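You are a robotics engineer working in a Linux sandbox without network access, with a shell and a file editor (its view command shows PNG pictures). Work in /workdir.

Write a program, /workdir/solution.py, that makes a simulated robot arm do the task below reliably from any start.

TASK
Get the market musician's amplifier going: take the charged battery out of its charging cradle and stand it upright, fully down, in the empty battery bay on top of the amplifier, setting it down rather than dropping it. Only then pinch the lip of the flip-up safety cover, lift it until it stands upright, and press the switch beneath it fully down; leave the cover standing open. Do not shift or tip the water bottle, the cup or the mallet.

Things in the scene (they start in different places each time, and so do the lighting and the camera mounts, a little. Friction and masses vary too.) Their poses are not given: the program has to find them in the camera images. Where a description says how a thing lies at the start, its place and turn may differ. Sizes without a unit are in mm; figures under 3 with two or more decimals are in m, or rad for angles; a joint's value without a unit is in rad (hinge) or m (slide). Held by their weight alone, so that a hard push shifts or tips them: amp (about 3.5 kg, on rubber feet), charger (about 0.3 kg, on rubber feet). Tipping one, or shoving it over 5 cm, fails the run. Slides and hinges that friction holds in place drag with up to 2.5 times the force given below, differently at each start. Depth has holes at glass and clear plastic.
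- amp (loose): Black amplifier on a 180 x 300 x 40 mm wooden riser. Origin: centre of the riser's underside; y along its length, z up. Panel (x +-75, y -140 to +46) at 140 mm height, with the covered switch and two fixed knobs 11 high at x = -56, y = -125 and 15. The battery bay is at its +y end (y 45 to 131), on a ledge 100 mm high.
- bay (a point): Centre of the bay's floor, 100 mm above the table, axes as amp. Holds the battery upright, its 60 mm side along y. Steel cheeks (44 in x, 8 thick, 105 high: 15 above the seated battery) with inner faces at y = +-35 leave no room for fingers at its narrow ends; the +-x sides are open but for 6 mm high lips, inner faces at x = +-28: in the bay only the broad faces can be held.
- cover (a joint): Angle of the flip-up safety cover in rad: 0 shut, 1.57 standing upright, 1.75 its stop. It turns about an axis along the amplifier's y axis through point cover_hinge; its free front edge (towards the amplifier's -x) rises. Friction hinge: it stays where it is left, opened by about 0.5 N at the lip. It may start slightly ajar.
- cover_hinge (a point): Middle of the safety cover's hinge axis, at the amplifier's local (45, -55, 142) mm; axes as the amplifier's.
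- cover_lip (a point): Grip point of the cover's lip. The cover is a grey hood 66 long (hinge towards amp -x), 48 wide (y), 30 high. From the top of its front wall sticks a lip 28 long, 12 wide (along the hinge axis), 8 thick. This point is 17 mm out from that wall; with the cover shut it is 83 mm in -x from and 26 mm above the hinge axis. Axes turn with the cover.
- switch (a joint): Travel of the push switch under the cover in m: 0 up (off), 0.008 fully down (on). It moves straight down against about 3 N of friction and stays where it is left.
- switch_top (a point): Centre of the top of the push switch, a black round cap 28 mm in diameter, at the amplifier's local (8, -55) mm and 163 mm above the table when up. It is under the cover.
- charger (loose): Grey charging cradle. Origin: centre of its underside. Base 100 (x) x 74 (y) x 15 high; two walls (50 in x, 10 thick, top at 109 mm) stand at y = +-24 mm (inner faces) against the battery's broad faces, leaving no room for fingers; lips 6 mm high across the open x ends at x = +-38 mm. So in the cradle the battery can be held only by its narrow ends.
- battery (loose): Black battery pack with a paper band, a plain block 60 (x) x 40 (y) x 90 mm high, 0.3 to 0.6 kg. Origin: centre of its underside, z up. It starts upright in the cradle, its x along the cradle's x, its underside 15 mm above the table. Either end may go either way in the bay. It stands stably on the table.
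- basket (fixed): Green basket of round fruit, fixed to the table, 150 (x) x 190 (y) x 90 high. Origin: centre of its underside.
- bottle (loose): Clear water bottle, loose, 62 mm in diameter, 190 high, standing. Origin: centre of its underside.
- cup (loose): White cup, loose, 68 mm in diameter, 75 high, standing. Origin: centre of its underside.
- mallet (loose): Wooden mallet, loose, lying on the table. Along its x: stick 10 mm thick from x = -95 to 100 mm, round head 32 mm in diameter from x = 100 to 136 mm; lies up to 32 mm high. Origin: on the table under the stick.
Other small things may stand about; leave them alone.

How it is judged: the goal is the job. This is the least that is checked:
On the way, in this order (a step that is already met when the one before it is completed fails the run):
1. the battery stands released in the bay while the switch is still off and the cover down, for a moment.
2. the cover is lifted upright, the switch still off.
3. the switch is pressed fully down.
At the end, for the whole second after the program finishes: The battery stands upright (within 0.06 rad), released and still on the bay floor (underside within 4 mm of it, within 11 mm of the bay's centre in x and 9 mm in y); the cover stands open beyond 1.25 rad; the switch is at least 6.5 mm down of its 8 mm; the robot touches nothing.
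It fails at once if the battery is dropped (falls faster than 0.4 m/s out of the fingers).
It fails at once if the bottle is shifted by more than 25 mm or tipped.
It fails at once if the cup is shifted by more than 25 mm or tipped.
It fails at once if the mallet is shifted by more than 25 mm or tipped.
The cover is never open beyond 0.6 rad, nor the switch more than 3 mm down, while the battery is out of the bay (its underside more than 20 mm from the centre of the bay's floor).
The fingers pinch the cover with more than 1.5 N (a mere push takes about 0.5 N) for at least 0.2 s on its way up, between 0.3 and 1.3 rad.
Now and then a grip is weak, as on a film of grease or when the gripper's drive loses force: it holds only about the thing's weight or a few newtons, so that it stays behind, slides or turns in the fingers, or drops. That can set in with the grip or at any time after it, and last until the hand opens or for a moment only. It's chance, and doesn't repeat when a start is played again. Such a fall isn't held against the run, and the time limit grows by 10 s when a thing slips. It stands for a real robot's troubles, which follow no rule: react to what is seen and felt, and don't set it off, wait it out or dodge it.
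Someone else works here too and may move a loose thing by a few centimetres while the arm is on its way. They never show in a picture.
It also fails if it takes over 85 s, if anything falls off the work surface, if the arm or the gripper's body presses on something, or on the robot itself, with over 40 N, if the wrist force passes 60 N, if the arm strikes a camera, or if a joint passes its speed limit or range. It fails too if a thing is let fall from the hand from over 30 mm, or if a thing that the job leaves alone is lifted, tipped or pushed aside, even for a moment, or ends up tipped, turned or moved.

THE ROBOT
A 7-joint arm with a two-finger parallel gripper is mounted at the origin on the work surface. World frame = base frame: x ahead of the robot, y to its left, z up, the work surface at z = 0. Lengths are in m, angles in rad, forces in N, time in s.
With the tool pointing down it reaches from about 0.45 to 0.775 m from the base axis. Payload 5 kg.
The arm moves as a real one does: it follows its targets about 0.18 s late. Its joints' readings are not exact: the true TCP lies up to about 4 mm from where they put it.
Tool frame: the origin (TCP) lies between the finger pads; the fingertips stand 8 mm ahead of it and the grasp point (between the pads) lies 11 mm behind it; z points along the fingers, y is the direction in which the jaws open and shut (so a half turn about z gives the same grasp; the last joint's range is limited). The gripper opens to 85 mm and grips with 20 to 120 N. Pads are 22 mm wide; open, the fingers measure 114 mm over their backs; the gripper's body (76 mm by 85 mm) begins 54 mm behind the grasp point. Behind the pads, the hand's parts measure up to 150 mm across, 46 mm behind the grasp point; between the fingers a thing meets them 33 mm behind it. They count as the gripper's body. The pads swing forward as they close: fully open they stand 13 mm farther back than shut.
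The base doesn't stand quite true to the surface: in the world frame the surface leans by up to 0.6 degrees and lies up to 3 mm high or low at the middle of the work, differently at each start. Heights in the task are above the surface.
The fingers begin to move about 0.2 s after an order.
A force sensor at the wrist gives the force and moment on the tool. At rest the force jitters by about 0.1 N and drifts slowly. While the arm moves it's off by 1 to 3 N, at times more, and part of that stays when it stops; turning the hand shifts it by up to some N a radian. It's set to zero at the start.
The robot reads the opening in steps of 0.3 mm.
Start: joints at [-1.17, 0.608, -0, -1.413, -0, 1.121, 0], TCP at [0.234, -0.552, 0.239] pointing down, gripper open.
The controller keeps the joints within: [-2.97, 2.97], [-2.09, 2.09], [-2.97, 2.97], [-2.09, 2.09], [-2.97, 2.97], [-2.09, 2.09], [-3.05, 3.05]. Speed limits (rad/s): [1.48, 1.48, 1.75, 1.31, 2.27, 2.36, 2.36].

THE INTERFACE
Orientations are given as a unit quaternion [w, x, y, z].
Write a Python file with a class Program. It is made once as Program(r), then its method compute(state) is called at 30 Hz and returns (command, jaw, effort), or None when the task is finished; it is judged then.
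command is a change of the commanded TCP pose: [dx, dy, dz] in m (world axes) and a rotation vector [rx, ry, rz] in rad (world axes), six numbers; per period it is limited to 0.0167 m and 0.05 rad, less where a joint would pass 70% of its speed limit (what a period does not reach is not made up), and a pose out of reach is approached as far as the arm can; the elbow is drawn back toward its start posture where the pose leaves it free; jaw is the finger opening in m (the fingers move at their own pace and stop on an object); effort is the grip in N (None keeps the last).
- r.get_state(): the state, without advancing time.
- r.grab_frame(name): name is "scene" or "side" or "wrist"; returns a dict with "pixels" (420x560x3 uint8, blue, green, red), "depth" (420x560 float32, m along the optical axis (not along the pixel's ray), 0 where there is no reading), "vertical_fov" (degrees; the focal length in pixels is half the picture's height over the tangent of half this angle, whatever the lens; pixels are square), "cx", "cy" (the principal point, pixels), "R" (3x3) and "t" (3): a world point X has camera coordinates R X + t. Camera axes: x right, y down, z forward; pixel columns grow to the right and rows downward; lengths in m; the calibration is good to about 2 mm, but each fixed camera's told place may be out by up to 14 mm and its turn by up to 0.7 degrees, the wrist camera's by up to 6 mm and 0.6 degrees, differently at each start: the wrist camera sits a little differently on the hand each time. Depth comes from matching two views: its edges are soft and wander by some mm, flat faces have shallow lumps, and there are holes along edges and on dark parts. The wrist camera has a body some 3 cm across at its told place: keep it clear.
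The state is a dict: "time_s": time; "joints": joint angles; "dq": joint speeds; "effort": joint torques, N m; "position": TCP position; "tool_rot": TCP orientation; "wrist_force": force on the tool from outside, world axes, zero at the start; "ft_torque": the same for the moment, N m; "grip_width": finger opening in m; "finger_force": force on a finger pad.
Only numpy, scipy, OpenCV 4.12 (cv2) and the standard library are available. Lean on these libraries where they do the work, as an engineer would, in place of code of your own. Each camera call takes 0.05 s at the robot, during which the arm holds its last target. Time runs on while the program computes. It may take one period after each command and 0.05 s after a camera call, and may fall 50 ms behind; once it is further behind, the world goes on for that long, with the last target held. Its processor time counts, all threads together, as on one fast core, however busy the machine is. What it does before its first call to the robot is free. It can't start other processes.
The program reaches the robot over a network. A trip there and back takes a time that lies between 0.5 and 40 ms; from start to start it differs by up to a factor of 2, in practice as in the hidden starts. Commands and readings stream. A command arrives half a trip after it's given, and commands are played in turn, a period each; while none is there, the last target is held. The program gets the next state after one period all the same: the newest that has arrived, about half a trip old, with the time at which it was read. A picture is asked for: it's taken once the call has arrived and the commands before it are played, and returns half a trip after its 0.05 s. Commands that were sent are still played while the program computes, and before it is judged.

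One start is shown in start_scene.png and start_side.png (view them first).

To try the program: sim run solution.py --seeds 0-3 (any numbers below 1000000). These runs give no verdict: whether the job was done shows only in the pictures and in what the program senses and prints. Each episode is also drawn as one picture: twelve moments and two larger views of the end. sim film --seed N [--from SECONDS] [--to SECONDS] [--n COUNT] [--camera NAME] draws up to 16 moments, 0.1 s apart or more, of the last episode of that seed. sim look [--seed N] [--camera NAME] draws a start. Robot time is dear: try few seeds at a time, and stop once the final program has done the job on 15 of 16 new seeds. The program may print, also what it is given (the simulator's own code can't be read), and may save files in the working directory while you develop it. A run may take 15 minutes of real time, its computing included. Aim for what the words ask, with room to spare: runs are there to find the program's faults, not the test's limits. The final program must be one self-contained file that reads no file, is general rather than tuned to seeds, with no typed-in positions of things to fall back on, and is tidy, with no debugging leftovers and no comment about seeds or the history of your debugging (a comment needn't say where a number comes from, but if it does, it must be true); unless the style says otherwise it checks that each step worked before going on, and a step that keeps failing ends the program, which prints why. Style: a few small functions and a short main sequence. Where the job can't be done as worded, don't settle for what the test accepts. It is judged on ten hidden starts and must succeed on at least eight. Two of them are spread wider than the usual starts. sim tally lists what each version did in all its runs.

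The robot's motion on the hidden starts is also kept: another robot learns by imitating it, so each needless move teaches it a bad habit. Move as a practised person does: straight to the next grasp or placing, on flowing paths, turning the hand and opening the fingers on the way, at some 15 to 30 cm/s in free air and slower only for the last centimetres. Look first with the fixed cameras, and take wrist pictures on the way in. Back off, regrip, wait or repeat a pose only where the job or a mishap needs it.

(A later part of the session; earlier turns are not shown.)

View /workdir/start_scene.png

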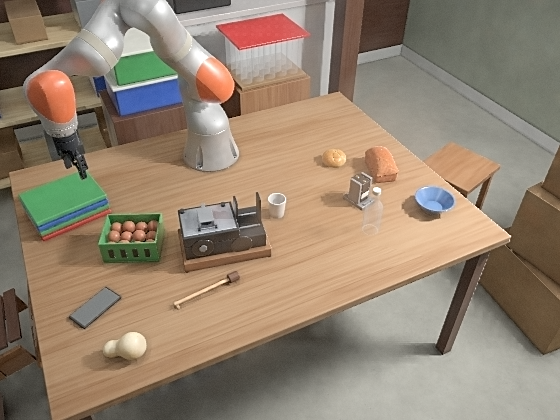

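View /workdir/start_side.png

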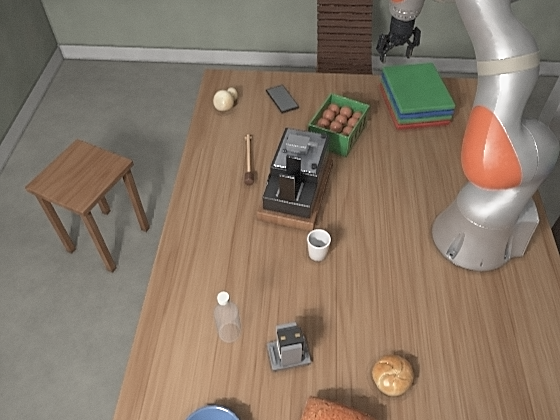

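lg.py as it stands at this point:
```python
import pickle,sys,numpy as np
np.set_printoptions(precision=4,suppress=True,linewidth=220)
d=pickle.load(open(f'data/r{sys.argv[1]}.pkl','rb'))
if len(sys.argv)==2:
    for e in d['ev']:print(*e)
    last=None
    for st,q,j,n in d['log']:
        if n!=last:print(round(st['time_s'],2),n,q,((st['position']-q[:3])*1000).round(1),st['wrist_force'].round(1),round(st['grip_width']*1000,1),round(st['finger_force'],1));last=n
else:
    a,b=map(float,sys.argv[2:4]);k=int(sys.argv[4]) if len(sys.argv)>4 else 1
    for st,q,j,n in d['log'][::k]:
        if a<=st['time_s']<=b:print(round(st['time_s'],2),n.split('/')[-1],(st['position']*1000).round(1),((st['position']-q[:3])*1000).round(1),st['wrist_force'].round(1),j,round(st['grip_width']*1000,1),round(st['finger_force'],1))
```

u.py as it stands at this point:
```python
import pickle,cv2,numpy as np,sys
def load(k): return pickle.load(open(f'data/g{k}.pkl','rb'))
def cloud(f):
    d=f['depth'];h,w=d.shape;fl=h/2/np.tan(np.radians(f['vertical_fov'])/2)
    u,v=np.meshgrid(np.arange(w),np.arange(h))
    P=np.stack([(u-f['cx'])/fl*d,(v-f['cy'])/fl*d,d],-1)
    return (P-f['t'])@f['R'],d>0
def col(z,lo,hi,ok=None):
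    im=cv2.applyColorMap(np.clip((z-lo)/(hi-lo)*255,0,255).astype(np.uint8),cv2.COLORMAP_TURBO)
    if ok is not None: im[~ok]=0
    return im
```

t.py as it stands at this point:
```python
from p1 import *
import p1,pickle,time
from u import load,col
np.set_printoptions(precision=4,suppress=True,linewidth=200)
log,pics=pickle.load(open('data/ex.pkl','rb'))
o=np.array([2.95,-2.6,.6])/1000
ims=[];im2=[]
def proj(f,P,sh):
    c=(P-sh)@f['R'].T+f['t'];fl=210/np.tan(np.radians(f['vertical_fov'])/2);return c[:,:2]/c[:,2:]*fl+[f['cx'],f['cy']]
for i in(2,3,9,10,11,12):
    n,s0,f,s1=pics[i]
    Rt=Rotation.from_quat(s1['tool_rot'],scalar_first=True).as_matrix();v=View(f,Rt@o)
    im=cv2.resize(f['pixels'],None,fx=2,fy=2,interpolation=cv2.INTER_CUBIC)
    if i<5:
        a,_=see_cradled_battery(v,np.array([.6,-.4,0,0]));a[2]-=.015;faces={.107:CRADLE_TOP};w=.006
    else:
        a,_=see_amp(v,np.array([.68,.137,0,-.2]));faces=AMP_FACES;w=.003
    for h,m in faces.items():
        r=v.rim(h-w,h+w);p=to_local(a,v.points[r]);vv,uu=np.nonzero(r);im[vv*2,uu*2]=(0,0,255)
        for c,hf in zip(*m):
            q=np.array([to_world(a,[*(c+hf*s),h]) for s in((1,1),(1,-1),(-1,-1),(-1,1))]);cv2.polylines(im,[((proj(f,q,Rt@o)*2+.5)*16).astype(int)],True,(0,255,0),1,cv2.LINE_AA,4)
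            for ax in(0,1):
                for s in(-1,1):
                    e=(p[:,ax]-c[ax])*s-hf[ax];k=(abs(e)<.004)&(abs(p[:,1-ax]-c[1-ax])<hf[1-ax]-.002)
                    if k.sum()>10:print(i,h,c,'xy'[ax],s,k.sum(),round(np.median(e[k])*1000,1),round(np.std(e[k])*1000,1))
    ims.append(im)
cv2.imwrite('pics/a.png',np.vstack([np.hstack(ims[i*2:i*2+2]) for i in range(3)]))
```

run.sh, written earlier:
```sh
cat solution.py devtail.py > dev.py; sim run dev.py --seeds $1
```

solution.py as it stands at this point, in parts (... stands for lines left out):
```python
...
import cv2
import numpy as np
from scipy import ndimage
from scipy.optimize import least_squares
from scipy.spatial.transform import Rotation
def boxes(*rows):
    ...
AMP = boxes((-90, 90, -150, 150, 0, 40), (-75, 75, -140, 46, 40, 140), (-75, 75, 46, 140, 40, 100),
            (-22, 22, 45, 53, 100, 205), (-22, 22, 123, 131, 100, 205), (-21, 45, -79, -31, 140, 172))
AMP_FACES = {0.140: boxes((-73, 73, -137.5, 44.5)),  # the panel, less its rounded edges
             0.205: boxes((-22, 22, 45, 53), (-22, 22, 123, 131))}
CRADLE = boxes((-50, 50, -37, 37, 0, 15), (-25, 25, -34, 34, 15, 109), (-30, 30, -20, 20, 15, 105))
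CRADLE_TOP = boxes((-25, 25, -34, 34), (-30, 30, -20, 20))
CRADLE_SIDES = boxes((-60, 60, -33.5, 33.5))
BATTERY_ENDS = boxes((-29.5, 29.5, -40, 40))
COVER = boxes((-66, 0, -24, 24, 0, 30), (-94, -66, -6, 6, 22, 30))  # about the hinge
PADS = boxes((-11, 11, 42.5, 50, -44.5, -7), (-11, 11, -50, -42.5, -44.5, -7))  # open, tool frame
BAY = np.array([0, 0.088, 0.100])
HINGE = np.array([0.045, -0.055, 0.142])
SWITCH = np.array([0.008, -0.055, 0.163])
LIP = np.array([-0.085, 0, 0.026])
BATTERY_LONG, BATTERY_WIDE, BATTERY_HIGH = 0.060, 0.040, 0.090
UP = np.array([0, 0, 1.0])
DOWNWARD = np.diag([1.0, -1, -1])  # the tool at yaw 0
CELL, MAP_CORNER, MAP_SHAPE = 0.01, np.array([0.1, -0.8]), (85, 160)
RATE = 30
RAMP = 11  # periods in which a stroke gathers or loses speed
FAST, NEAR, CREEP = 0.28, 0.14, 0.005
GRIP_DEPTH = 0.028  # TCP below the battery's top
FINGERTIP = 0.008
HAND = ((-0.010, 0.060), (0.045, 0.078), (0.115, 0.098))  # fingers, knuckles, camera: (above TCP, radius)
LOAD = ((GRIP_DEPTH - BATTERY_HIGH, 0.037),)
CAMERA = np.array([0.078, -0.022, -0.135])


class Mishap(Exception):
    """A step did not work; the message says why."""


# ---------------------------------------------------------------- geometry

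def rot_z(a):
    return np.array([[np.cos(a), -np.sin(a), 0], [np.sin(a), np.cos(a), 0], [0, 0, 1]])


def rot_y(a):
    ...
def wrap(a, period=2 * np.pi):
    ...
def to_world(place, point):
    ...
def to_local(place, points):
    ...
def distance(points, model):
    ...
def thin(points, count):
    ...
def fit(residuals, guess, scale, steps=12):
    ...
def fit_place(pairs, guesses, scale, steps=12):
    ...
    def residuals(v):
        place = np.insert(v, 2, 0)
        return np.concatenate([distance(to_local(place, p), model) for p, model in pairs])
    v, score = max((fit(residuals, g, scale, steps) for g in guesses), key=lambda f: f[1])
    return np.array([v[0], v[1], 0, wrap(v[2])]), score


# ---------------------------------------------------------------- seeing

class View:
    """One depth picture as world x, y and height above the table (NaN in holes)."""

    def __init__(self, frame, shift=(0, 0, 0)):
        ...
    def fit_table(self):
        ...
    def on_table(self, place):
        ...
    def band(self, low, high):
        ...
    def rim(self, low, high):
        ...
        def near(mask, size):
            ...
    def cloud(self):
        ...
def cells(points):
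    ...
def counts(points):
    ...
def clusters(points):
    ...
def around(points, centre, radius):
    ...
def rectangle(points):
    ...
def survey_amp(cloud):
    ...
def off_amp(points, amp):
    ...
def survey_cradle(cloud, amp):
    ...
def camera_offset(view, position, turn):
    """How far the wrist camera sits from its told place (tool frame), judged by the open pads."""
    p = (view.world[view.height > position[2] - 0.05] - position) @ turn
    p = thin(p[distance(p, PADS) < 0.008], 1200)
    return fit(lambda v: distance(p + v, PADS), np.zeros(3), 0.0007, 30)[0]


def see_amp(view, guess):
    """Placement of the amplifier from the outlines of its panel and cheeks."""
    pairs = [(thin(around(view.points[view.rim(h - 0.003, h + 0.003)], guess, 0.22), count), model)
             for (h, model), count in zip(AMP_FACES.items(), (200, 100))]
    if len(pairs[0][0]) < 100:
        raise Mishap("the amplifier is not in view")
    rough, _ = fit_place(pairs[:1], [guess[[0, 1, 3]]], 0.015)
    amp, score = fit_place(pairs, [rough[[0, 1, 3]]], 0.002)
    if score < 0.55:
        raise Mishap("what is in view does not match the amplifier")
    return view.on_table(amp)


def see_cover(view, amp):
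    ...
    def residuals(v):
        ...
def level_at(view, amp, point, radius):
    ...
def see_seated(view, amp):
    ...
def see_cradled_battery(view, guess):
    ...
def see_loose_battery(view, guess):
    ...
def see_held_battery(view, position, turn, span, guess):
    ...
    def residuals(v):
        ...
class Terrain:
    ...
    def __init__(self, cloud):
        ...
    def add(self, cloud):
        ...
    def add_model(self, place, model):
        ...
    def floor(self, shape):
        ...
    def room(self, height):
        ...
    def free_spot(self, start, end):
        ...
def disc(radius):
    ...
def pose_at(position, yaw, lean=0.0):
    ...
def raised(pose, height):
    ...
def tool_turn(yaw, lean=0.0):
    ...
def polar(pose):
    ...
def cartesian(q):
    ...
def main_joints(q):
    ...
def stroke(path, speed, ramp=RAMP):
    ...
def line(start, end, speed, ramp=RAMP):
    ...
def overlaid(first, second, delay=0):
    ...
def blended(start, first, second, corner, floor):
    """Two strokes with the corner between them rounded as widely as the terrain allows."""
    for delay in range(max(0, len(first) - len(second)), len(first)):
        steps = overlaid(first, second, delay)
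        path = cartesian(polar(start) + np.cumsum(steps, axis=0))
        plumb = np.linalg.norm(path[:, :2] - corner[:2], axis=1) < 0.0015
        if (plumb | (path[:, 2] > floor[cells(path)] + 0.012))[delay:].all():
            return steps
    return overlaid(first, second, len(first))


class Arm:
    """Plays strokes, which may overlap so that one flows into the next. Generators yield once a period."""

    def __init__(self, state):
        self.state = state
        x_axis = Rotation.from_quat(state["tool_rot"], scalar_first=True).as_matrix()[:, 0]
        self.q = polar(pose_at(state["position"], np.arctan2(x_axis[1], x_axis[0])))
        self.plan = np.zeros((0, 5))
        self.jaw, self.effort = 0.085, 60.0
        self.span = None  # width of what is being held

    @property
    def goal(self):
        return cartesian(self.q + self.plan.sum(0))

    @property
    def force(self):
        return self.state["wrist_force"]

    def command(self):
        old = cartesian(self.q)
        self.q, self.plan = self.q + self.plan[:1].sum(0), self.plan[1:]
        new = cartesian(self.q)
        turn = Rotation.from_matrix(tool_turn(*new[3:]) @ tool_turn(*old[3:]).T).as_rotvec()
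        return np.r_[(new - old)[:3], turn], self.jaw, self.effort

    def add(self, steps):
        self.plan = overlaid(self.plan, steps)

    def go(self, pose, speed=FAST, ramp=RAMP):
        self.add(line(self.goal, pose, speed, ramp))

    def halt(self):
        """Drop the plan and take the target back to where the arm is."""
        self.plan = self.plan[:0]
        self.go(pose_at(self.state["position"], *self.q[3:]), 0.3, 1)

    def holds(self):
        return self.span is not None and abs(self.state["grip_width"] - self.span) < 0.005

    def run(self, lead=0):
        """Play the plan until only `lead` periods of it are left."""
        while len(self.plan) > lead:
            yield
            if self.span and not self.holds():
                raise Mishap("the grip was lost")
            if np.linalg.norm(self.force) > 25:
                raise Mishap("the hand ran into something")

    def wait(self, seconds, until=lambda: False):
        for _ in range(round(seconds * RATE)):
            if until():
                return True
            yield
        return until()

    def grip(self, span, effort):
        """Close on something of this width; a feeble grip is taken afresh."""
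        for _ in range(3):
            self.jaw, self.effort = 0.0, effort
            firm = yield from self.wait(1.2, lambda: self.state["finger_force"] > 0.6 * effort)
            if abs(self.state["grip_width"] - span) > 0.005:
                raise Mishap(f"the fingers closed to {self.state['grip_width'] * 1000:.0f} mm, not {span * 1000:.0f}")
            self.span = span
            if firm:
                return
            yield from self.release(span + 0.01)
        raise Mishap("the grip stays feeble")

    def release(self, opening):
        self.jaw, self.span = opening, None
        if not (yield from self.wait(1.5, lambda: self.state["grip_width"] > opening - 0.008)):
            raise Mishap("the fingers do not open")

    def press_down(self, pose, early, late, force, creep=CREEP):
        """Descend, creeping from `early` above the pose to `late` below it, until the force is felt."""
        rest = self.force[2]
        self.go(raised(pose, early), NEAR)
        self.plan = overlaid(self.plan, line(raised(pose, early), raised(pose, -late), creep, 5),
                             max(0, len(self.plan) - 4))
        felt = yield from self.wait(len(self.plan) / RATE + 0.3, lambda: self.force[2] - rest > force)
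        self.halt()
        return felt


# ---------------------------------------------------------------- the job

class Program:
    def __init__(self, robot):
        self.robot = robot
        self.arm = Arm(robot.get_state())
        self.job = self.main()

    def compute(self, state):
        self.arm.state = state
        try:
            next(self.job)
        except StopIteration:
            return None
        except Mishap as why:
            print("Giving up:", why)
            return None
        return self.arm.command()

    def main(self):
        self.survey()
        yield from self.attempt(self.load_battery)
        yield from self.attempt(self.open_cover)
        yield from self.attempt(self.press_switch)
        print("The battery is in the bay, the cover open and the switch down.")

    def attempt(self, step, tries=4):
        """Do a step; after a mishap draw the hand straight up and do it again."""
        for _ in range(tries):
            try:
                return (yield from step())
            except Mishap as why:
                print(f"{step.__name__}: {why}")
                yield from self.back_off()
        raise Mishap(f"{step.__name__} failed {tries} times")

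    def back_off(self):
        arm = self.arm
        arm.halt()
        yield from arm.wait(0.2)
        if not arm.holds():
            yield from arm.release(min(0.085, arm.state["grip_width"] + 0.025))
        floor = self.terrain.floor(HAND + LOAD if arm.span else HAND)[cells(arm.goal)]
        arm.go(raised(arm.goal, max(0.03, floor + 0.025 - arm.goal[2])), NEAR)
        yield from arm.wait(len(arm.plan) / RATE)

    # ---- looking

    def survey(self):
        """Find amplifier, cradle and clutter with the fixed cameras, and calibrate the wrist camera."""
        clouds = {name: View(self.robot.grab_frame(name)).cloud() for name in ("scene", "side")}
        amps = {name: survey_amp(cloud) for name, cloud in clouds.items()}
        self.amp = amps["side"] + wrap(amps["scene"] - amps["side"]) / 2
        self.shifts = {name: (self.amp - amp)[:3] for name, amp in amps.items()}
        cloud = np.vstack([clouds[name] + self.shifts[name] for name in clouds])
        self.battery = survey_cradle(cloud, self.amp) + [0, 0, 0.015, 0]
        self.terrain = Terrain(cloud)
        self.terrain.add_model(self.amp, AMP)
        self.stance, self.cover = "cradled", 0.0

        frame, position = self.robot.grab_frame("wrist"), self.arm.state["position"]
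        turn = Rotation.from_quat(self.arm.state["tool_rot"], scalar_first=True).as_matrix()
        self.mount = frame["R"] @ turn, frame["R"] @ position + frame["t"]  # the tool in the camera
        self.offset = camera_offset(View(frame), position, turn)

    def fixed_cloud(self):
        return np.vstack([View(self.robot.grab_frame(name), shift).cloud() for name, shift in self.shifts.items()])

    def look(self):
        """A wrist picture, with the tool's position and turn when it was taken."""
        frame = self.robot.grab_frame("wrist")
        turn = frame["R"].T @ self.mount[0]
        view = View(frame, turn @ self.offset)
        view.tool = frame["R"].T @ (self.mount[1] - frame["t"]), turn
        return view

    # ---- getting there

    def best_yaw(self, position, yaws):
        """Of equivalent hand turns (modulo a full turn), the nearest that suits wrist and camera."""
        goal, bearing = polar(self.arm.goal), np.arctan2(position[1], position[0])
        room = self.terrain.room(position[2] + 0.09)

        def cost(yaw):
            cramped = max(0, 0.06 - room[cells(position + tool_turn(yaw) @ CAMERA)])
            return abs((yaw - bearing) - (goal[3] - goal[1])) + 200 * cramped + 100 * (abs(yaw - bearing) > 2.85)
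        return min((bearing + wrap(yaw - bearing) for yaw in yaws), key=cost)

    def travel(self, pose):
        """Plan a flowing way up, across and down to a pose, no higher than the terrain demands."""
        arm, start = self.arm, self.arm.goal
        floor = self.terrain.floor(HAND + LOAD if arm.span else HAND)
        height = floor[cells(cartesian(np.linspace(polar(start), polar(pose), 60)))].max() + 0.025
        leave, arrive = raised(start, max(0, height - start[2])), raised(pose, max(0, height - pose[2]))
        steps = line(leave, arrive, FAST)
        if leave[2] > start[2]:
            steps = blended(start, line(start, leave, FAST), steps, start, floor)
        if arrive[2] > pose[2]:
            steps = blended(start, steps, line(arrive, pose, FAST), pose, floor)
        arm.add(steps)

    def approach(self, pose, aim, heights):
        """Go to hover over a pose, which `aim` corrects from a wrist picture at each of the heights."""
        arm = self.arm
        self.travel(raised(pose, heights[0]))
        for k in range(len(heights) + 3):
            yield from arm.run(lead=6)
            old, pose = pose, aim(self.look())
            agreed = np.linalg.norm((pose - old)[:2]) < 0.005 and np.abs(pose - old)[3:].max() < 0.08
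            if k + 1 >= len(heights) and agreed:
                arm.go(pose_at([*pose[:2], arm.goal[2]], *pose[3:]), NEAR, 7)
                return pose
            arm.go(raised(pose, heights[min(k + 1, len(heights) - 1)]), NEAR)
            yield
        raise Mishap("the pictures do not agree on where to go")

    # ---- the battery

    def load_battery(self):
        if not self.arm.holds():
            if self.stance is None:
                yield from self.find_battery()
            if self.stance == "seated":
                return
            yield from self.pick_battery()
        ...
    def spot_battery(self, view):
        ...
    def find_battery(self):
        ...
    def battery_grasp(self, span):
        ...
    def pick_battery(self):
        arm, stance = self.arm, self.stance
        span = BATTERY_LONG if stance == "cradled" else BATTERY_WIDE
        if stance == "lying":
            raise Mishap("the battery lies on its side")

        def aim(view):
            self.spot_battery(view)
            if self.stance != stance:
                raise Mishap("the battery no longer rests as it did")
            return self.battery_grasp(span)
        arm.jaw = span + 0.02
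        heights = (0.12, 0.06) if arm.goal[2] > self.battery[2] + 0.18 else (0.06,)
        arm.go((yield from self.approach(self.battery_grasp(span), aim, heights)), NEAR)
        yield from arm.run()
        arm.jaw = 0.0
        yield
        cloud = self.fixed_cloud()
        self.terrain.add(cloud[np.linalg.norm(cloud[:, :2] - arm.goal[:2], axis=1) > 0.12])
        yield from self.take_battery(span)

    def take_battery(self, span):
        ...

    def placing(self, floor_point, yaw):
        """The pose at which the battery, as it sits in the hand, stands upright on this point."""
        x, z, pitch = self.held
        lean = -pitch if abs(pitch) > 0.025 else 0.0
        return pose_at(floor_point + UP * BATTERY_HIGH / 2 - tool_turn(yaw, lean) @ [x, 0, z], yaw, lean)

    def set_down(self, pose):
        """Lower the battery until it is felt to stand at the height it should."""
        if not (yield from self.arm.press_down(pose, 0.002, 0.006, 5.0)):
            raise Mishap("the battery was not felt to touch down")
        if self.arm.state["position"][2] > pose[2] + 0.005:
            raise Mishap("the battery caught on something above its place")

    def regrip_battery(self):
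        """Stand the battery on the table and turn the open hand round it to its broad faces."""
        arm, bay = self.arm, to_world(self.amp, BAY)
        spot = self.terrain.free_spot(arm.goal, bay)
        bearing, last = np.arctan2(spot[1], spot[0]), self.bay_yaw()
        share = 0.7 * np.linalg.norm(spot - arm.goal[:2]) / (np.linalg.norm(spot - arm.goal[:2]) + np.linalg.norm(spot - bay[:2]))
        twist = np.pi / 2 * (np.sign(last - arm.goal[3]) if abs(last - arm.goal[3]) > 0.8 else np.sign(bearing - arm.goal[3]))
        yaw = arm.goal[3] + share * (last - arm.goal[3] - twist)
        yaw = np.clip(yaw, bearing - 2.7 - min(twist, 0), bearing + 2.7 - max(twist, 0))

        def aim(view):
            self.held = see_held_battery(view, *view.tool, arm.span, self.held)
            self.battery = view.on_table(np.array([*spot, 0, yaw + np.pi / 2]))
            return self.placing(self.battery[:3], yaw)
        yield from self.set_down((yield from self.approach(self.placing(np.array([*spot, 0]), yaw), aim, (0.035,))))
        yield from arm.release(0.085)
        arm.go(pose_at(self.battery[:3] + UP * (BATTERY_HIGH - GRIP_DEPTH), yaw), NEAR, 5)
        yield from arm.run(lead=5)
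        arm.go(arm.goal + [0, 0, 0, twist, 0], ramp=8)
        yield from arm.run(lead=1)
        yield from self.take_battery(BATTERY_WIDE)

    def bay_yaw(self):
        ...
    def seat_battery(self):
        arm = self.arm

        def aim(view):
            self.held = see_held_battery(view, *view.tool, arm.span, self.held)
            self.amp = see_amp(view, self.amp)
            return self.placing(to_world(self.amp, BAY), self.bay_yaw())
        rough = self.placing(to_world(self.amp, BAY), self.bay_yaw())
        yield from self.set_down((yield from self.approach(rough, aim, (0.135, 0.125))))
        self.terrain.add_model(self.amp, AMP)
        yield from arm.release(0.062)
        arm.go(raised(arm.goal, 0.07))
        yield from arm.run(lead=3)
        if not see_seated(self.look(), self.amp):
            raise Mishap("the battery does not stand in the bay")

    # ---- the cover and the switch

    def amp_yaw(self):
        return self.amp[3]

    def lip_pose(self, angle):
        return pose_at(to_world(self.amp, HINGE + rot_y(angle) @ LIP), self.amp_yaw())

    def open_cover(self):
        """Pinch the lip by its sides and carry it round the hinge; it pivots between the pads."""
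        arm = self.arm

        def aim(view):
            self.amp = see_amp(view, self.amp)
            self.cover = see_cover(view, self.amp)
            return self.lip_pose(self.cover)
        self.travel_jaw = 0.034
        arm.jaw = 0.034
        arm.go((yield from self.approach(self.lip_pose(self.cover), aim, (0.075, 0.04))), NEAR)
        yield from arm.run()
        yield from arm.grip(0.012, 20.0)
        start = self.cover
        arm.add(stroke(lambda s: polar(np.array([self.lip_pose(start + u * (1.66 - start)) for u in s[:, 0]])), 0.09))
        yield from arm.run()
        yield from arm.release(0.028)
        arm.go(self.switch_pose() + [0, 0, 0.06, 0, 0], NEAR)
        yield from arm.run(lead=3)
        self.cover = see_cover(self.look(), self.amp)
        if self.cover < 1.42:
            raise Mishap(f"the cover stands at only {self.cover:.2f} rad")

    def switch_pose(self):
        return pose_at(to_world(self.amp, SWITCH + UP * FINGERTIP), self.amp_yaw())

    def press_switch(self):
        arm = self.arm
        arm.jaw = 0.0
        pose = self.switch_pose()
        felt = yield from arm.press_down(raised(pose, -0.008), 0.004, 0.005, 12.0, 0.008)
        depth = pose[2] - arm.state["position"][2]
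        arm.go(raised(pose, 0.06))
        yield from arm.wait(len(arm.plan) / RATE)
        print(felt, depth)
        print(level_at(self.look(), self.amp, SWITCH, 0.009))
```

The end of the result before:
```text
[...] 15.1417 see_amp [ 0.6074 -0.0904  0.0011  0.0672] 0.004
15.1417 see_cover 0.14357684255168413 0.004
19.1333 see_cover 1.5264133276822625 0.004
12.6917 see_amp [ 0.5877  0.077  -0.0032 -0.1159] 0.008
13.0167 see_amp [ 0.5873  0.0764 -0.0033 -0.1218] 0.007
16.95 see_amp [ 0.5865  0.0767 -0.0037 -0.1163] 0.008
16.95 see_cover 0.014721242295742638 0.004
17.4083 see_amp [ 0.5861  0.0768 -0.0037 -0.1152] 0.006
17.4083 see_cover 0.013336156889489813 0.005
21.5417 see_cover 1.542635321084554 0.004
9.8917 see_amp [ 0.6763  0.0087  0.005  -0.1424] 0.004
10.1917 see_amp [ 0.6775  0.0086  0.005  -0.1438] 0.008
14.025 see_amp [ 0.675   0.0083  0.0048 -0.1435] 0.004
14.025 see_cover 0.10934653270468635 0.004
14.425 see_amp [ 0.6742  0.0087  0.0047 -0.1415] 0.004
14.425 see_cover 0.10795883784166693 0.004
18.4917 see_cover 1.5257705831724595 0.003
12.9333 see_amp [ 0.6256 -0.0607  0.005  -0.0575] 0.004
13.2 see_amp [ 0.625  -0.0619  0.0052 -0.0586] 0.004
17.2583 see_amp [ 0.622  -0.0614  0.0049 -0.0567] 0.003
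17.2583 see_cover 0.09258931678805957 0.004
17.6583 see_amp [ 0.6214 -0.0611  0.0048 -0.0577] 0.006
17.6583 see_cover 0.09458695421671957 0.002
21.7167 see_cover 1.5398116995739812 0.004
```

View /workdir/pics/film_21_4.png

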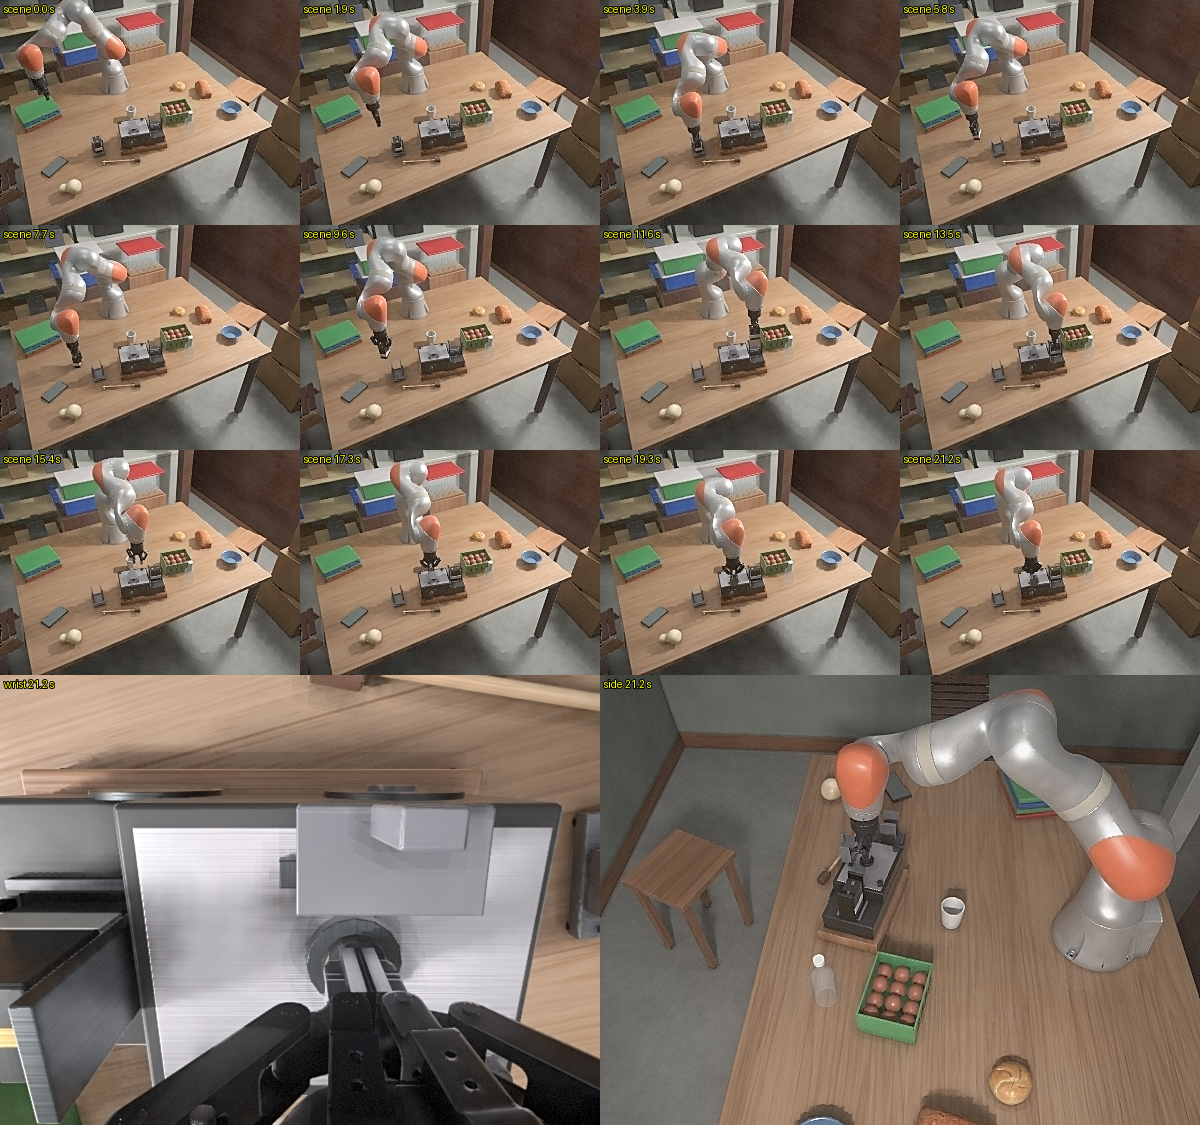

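```bash
cd /workdir; python3 lg.py 2 4.5 6 4; cat > t.py <<'E'
from solution import *
import pickle
np.set_printoptions(precision=2,suppress=True,linewidth=200)
from u import load
def est(f,s):
    T=Rotation.from_quat(s['tool_rot'],scalar_first=True).as_matrix();v=View(f)
    o=camera_offset(v,s['position'],T)
    p=(v.world[v.height>s['position'][2]-.05]-s['position'])@T+o*[1,1,0]
    a=p[(abs(p[:,1]-.0425)<.0008)&(abs(p[:,0])<.008)&(p[:,2]>-.055)&(p[:,2]<.005)]
    b=p[(abs(abs(p[:,1])-.046)<.002)&(abs(p[:,0]-.011)<.0008)&(p[:,2]>-.055)&(p[:,2]<.005)]
    return o*1000,np.percentile(a[:,2],[1,5,50,95,99])*1000,np.percentile(b[:,2],[95,99])*1000
for k in range(1,7):
    d=pickle.load(open(f'data/r{k}.pkl','rb'));amp=[e[2] for e in d['ev'] if e[1]=='see_amp'][-1]
    zmin=min(st['position'][2] for st,q,j,n in d['log'] if 'switch' in n)
    true=d['offset'][2]-(zmin+.0002-(amp[2]+.163))
    o,a,b=est([p for p in d['pics'] if p[0]=='wrist'][0][2],d['log'][0][0])
    print(k,round(true*1000,1),o,a+true*1000,b+true*1000)
for k in range(12):
    d=load(k);print(est(d['wrist'],d['state']))
E
python3 t.py
```

```text
4.52 run [ 516.7 -403.4  204.4] [ 27.9 -25.6  -2.4] [ 0.3 -0.3 -3.9] 0.0 59.7 27.9
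4.65 run [ 500.4 -388.3  206.2] [ 29.2 -26.5  -0.6] [ 0.3 -0.3 -4. ] 0.0 59.7 27.9
4.78 run [ 483.1 -372.5  206.7] [ 29.7 -26.6   4.1] [ 0.1 -0.9 -4.1] 0.0 59.7 27.9
4.92 run [ 465.5 -356.6  204.8] [ 30.  -26.5  26. ] [ 0.1 -0.1 -3. ] 0.0 59.7 27.9
5.05 run [ 448.  -340.9  191.2] [ 30.4 -26.5  48.5] [ 0.4 -0.8 -2.3] 0.0 59.7 27.9
5.18 run [ 430.3 -325.3  163.1] [ 28.7 -24.6  52.8] [-0.2 -0.9 -3.3] 0.0 59.7 27.9
5.38 wait [ 407.7 -305.6  120.8] [ 12.4 -10.3  25.3] [ 0.2 -0.  -4.6] 0.0 59.7 28.0
5.52 wait [ 399.7 -298.9  104.7] [ 4.8 -3.7 21.2] [-0.7  0.4 -5.2] 0.0 59.7 27.9
5.65 wait [ 396.2 -296.2   91.8] [ 1.3 -1.  23.6] [ 0.   0.1 -3.5] 0.0 59.7 27.9
5.78 wait [ 395.3 -295.5   77.8] [ 0.4 -0.3 15.8] [ 0.1 -0.7 -4.9] 0.0 59.7 28.0
5.92 wait [ 394.9 -295.2   67.3] [-0.   0.   6.2] [-0.6 -0.1 -5.4] 0.0 59.7 28.0
1 2.6 [1.97 3.31 3.61] [-43.37 -41.57 -27.87  -8.28  -5.79] [-11.46  -9.04]
2 2.5 [-0.36 -1.06  1.45] [-43.27 -42.64 -29.1   -9.23  -6.7 ] [-12.75  -9.86]
3 -2.3 [-3.9  -2.26  2.39] [-43.03 -42.45 -29.19  -9.22  -6.73] [-12.9  -10.39]
4 0.0 [ 4.5  -1.51  4.65] [-43.04 -42.46 -29.25  -9.44  -7.01] [-12.64  -9.87]
5 1.3 [0.06 1.01 0.54] [-43.88 -43.22 -29.83  -9.6   -6.99] [-12.95 -10.47]
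6 4.2 [ 0.09 -2.69  3.65] [-43.69 -42.63 -29.91  -9.66  -7.08] [-12.89 -10.6 ]
(array([ 2.97, -2.6 ,  1.22]), array([-45.31, -44.37, -30.73, -10.98,  -8.23]), array([-14.69, -11.37]))
(array([-0.39, -1.02,  1.46]), array([-45.79, -45.13, -31.75, -11.81,  -8.89]), array([-15.41, -12.01]))
(array([ 4.51, -1.5 ,  4.54]), array([-43.3 , -42.6 , -29.29,  -9.71,  -7.22]), array([-12.33, -10.07]))
(array([2.02, 3.32, 3.31]), array([-46.41, -44.12, -30.45, -10.89,  -7.77]), array([-14.64, -11.9 ]))
(array([-1.39, -0.66,  3.52]), array([-39.09, -38.35, -24.6 ,  -4.61,  -2.37]), array([-9.25, -6.2 ]))
(array([-3.88, -2.34,  2.64]), array([-42.95, -40.23, -27.13,  -6.68,  -4.31]), array([-10.09,  -7.69]))
(array([-0.04,  1.01,  0.52]), array([-45.23, -44.35, -30.82, -10.65,  -8.06]), array([-15.1 , -12.68]))
(array([1.61, 1.53, 0.82]), array([-45.24, -44.52, -31.7 , -11.49,  -8.77]), array([-15.08, -12.73]))
(array([ 0.08, -2.75,  4.09]), array([-51.09, -46.78, -33.82, -13.98, -11.43]), array([-17.1, -14.4]))
(array([ 0.14, -3.15,  1.02]), array([-45.16, -44.42, -31.13, -11.17,  -8.47]), array([-14.93, -12.32]))
(array([3.49, 2.82, 3.53]), array([-40.48, -39.56, -26.19,  -6.45,  -3.3 ]), array([-10.87,  -8.01]))
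(array([ 4.33, -1.96,  4.57]), array([-43.18, -42.34, -29.02,  -9.  ,  -6.27]), array([-12.47,  -9.72]))
```

```bash
cd /workdir; python3 - <<'E'
s=open('solution.py').read()
def rep(a,b):
    global s
    assert a in s,a
    s=s.replace(a,b)
def between(a,b,new):
    global s
    i=s.index(a);j=s.index(b,i) if b else len(s);s=s[:i]+new+s[j:]
between("PADS = ","BAY = ","PADS = boxes((-11, 11, 42.5, 50), (-11, 11, -50, -42.5))  # fully open, tool frame\nPAD_TIP = -0.0067  # tool z at which the open pads end in a depth picture\n")
between('''    p = thin(p[distance(p, PADS)''',"def see_amp",'''    shank = thin(p[(distance(p, PADS) < 0.008) & (np.abs(p[:, 2] + 0.025) < 0.012)], 600)
    offset = fit(lambda v: distance(shank[:, :2] + v, PADS), np.zeros(2), 0.0007, 30)[0]
    x, y = (p[:, :2] + offset).T
    face = p[(np.abs(y - 0.0425) < 0.0008) & (np.abs(x) < 0.008) & (p[:, 2] > -0.055) & (p[:, 2] < 0.005)]
    if len(face) < 100:
        raise Mishap("the wrist camera does not show the pads")
    return np.r_[offset, PAD_TIP - np.percentile(face[:, 2], 99)]


''')
between("    def press_down","# ------------",'''    def press_down(self, pose, stages, force):
        """Descend in stages of (height above the pose, speed), stopping when this force is felt."""
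        rest = self.force[2]
        for height, speed in stages:
            steps = line(self.goal, raised(pose, height), speed, RAMP if speed >= NEAR else 5)
            self.plan = overlaid(self.plan, steps, max(0, len(self.plan) - 5))
        felt = yield from self.wait(len(self.plan) / RATE + 0.3, lambda: self.force[2] - rest > force)
        self.halt()
        return felt


''')
between("    def approach","    # ---- the battery",'''    def approach(self, pose, aim, heights):
        """Come down over a pose through these heights; at each, `aim` corrects it from a wrist picture."""
        arm = self.arm
        self.travel(raised(pose, heights[0]))
        yield from arm.run(lead=6)
        pose = aim(self.look())
        for height in heights[1:]:
            for _ in range(4):
                arm.go(raised(pose, height), NEAR)
                yield from arm.run(lead=3)
                old, pose = pose, aim(self.look())
                if np.linalg.norm((pose - old)[:3]) < 0.005 and np.abs(pose - old)[3:].max() < 0.08:
                    break
            else:
                raise Mishap("the pictures do not agree on where to go")
            arm.go(raised(pose, height), NEAR, 5)
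        return pose

''')
rep("else (0.06,)","else (0.06, 0.05)");rep("(0.12, 0.06)","(0.12, 0.05)")
rep('''    def set_down(self, pose):''','''    def set_down(self, pose, speed):''')
rep("self.arm.press_down(pose, 0.002, 0.006, 5.0)","self.arm.press_down(pose, ((0.002, speed), (-0.006, CREEP)), 5.0)")
rep("aim, (0.035,))))","aim, (0.035,))), NEAR)")
rep("aim, (0.135, 0.125))))","aim, (0.135, 0.112, 0.010))), 0.014)")
rep("aim, (0.075, 0.04)","aim, (0.075, 0.03)")
rep("        self.travel_jaw = 0.034\n","")
rep('''    def amp_yaw(self):
        return self.amp[3]
''','''    def amp_yaw(self):
        """The hand's turn with the jaws along the hinge and the camera on the far side."""
        bearing = np.arctan2(self.amp[1], self.amp[0])
        return bearing + wrap(self.amp[3] - bearing, np.pi)
''')
rep("(1.66 - start)","(1.68 - start)")
rep('''        self.cover = see_cover(self.look(), self.amp)
''','''        aim(self.look())
''')
between("    def press_switch",None,'''    def press_switch(self):
        """Push the switch to its stop with shut fingers, draw back and see that it is down."""
        arm = self.arm
        arm.jaw = 0.0
        stages = (0.002, NEAR), (-0.004, 0.012), (-0.013, CREEP)
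        felt = yield from arm.press_down(self.switch_pose(), stages, 12.0)
        arm.go(raised(self.switch_pose(), 0.065))
        yield from arm.wait(len(arm.plan) / RATE)
        view = self.look()
        self.amp = see_amp(view, self.amp)
        if not felt or np.abs(level_at(view, self.amp, SWITCH, 0.009) + 0.008).max() > 0.003:
            raise Mishap("the switch is not fully down")
''')
open('solution.py','w').write(s)
E
python3 t.py | cut -c1-50; bash run.sh 2,4,8,9,10,11,12,13
```

```text
1 2.6 [1.97 3.34 1.82] [-43.35 -41.56 -27.79  -8.2
2 2.5 [-0.32 -1.02  2.6 ] [-43.27 -42.61 -29.03  -
3 -2.3 [-3.81 -2.23 -2.23] [-43.04 -42.44 -29.19  
4 0.0 [ 4.57 -1.46  0.48] [-43.04 -42.43 -29.26  -
5 1.3 [0.06 0.99 1.64] [-43.88 -43.22 -29.84  -9.6
6 4.2 [ 0.18 -2.64  4.77] [-43.4  -42.5  -29.87  -
(array([ 2.98, -2.57,  1.52]), array([-45.28, -44.
(array([-0.37, -0.97,  2.19]), array([-45.79, -45.
(array([ 4.6 , -1.47,  0.57]), array([-43.3 , -42.
(array([2.  , 3.37, 1.18]), array([-46.42, -44.07,
(array([-1.15, -0.66, -4.29]), array([-39.12, -38.
(array([-3.74, -2.26, -2.2 ]), array([-42.4 , -40.
(array([0.03, 1.05, 1.36]), array([-45.23, -44.33,
(array([1.65, 1.56, 2.07]), array([-45.25, -44.48,
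(array([ 0.14, -2.71,  5.09]), array([-51.22, -46.
(array([ 0.04, -3.14,  1.76]), array([-45.14, -44.
(array([ 3.61,  2.89, -3.36]), array([-40.58, -39.
(array([ 4.45, -1.91, -0.38]), array([-43.18, -42.
seed 2: ran (28.22 s, 0.14 s of it while the program computed)
  peaks (forces smoothed over 0.04 s; joint_speed as a share of its limit): {'wrist_N': 22.39, 'joint_speed': 0.56}; upsets: ['amp was moved 19 mm at 12.0 s']
  printed:
    load_battery: the hand ran into something
    load_battery: the pictures do not agree on where to go
    load_battery: the pictures do not agree on where to go
    load_battery: the pictures do not agree on where to go
    Giving up: load_battery failed 4 times
    log 7
seed 4: ran (39.03 s, 0.13 s of it while the program computed)
  peaks (forces smoothed over 0.04 s; joint_speed as a share of its limit): {'wrist_N': 21.08, 'joint_speed': 0.55}
  printed:
    load_battery: the pictures do not agree on where to go
    load_battery: the pictures do not agree on where to go
    load_battery: the pictures do not agree on where to go
    The battery is in the bay, the cover open and the switch down.
    log 9
seed 8: ran (31.51 s, 0.07 s of it while the program computed)
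  peaks (forces smoothed over 0.04 s; joint_speed as a share of its limit): {'wrist_N': 17.37, 'joint_speed': 0.64}; upsets: ['amp was moved 16 mm at 16.1 s']
  printed:
    load_battery: the pictures do not agree on where to go
    load_battery: the pictures do not agree on where to go
    load_battery: the pictures do not agree on where to go
    load_battery: the pictures do not agree on where to go
    Giving up: load_battery failed 4 times
    log 10
seed 9: ran (29.18 s, 0.07 s of it while the program computed)
  peaks (forces smoothed over 0.04 s; joint_speed as a share of its limit): {'wrist_N': 19.07, 'joint_speed': 0.51}; upsets: ['amp was moved 22 mm at 14.1 s']
  printed:
    load_battery: the pictures do not agree on where to go
    load_battery: the battery caught on something above its place
    load_battery: the battery caught on something above its place
    load_battery: the battery caught on something above its place
    Giving up: load_battery failed 4 times
    log 8
seed 10: ran (29.1 s, 0.12 s of it while the program computed)
  peaks (forces smoothed over 0.04 s; joint_speed as a share of its limit): {'wrist_N': 19.82, 'joint_speed': 0.53}
  printed:
    load_battery: the pictures do not agree on where to go
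    The battery is in the bay, the cover open and the switch down.
    log 11
seed 11: ran (36.42 s, 0.06 s of it while the program computed)
  peaks (forces smoothed over 0.04 s; joint_speed as a share of its limit): {'wrist_N': 19.43, 'joint_speed': 0.53}
  printed:
    load_battery: the grip was lost
    load_battery: the pictures do not agree on where to go
    The battery is in the bay, the cover open and the switch down.
    log 14
seed 12: ran (27.78 s, 0.07 s of it while the program computed)
  peaks (forces smoothed over 0.04 s; joint_speed as a share of its limit): {'wrist_N': 19.46, 'joint_speed': 0.52}
  printed:
    load_battery: the pictures do not agree on where to go
    load_battery: the pictures do not agree on where to go
    load_battery: the battery caught on something above its place
    load_battery: the battery caught on something above its place
    Giving up: load_battery failed 4 times
    log 12
seed 13: ran (27.29 s, 0.08 s of it while the program computed)
  peaks (forces smoothed over 0.04 s; joint_speed as a share of its limit): {'wrist_N': 22.9, 'joint_speed': 0.61}; upsets: ['amp was moved 32 mm at 7.7 s']
  printed:
    load_battery: the battery is not in view
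    load_battery: the pictures do not agree on where to go
    load_battery: the pictures do not agree on where to go
    load_battery: the pictures do not agree on where to go
    Giving up: load_battery failed 4 times
    log 13
seed 2 drawn, picture: /workdir/pics/film_29_2.png
seed 4 drawn, picture: /workdir/pics/film_29_4.png
seed 8 drawn, picture: /workdir/pics/film_29_8.png
seed 9 drawn, picture: /workdir/pics/film_29_9.png
seed 10 drawn, picture: /workdir/pics/film_29_10.png
seed 11 drawn, picture: /workdir/pics/film_29_11.png
seed 12 drawn, picture: /workdir/pics/film_29_12.png
seed 13 drawn, picture: /workdir/pics/film_29_13.png
8 run
```

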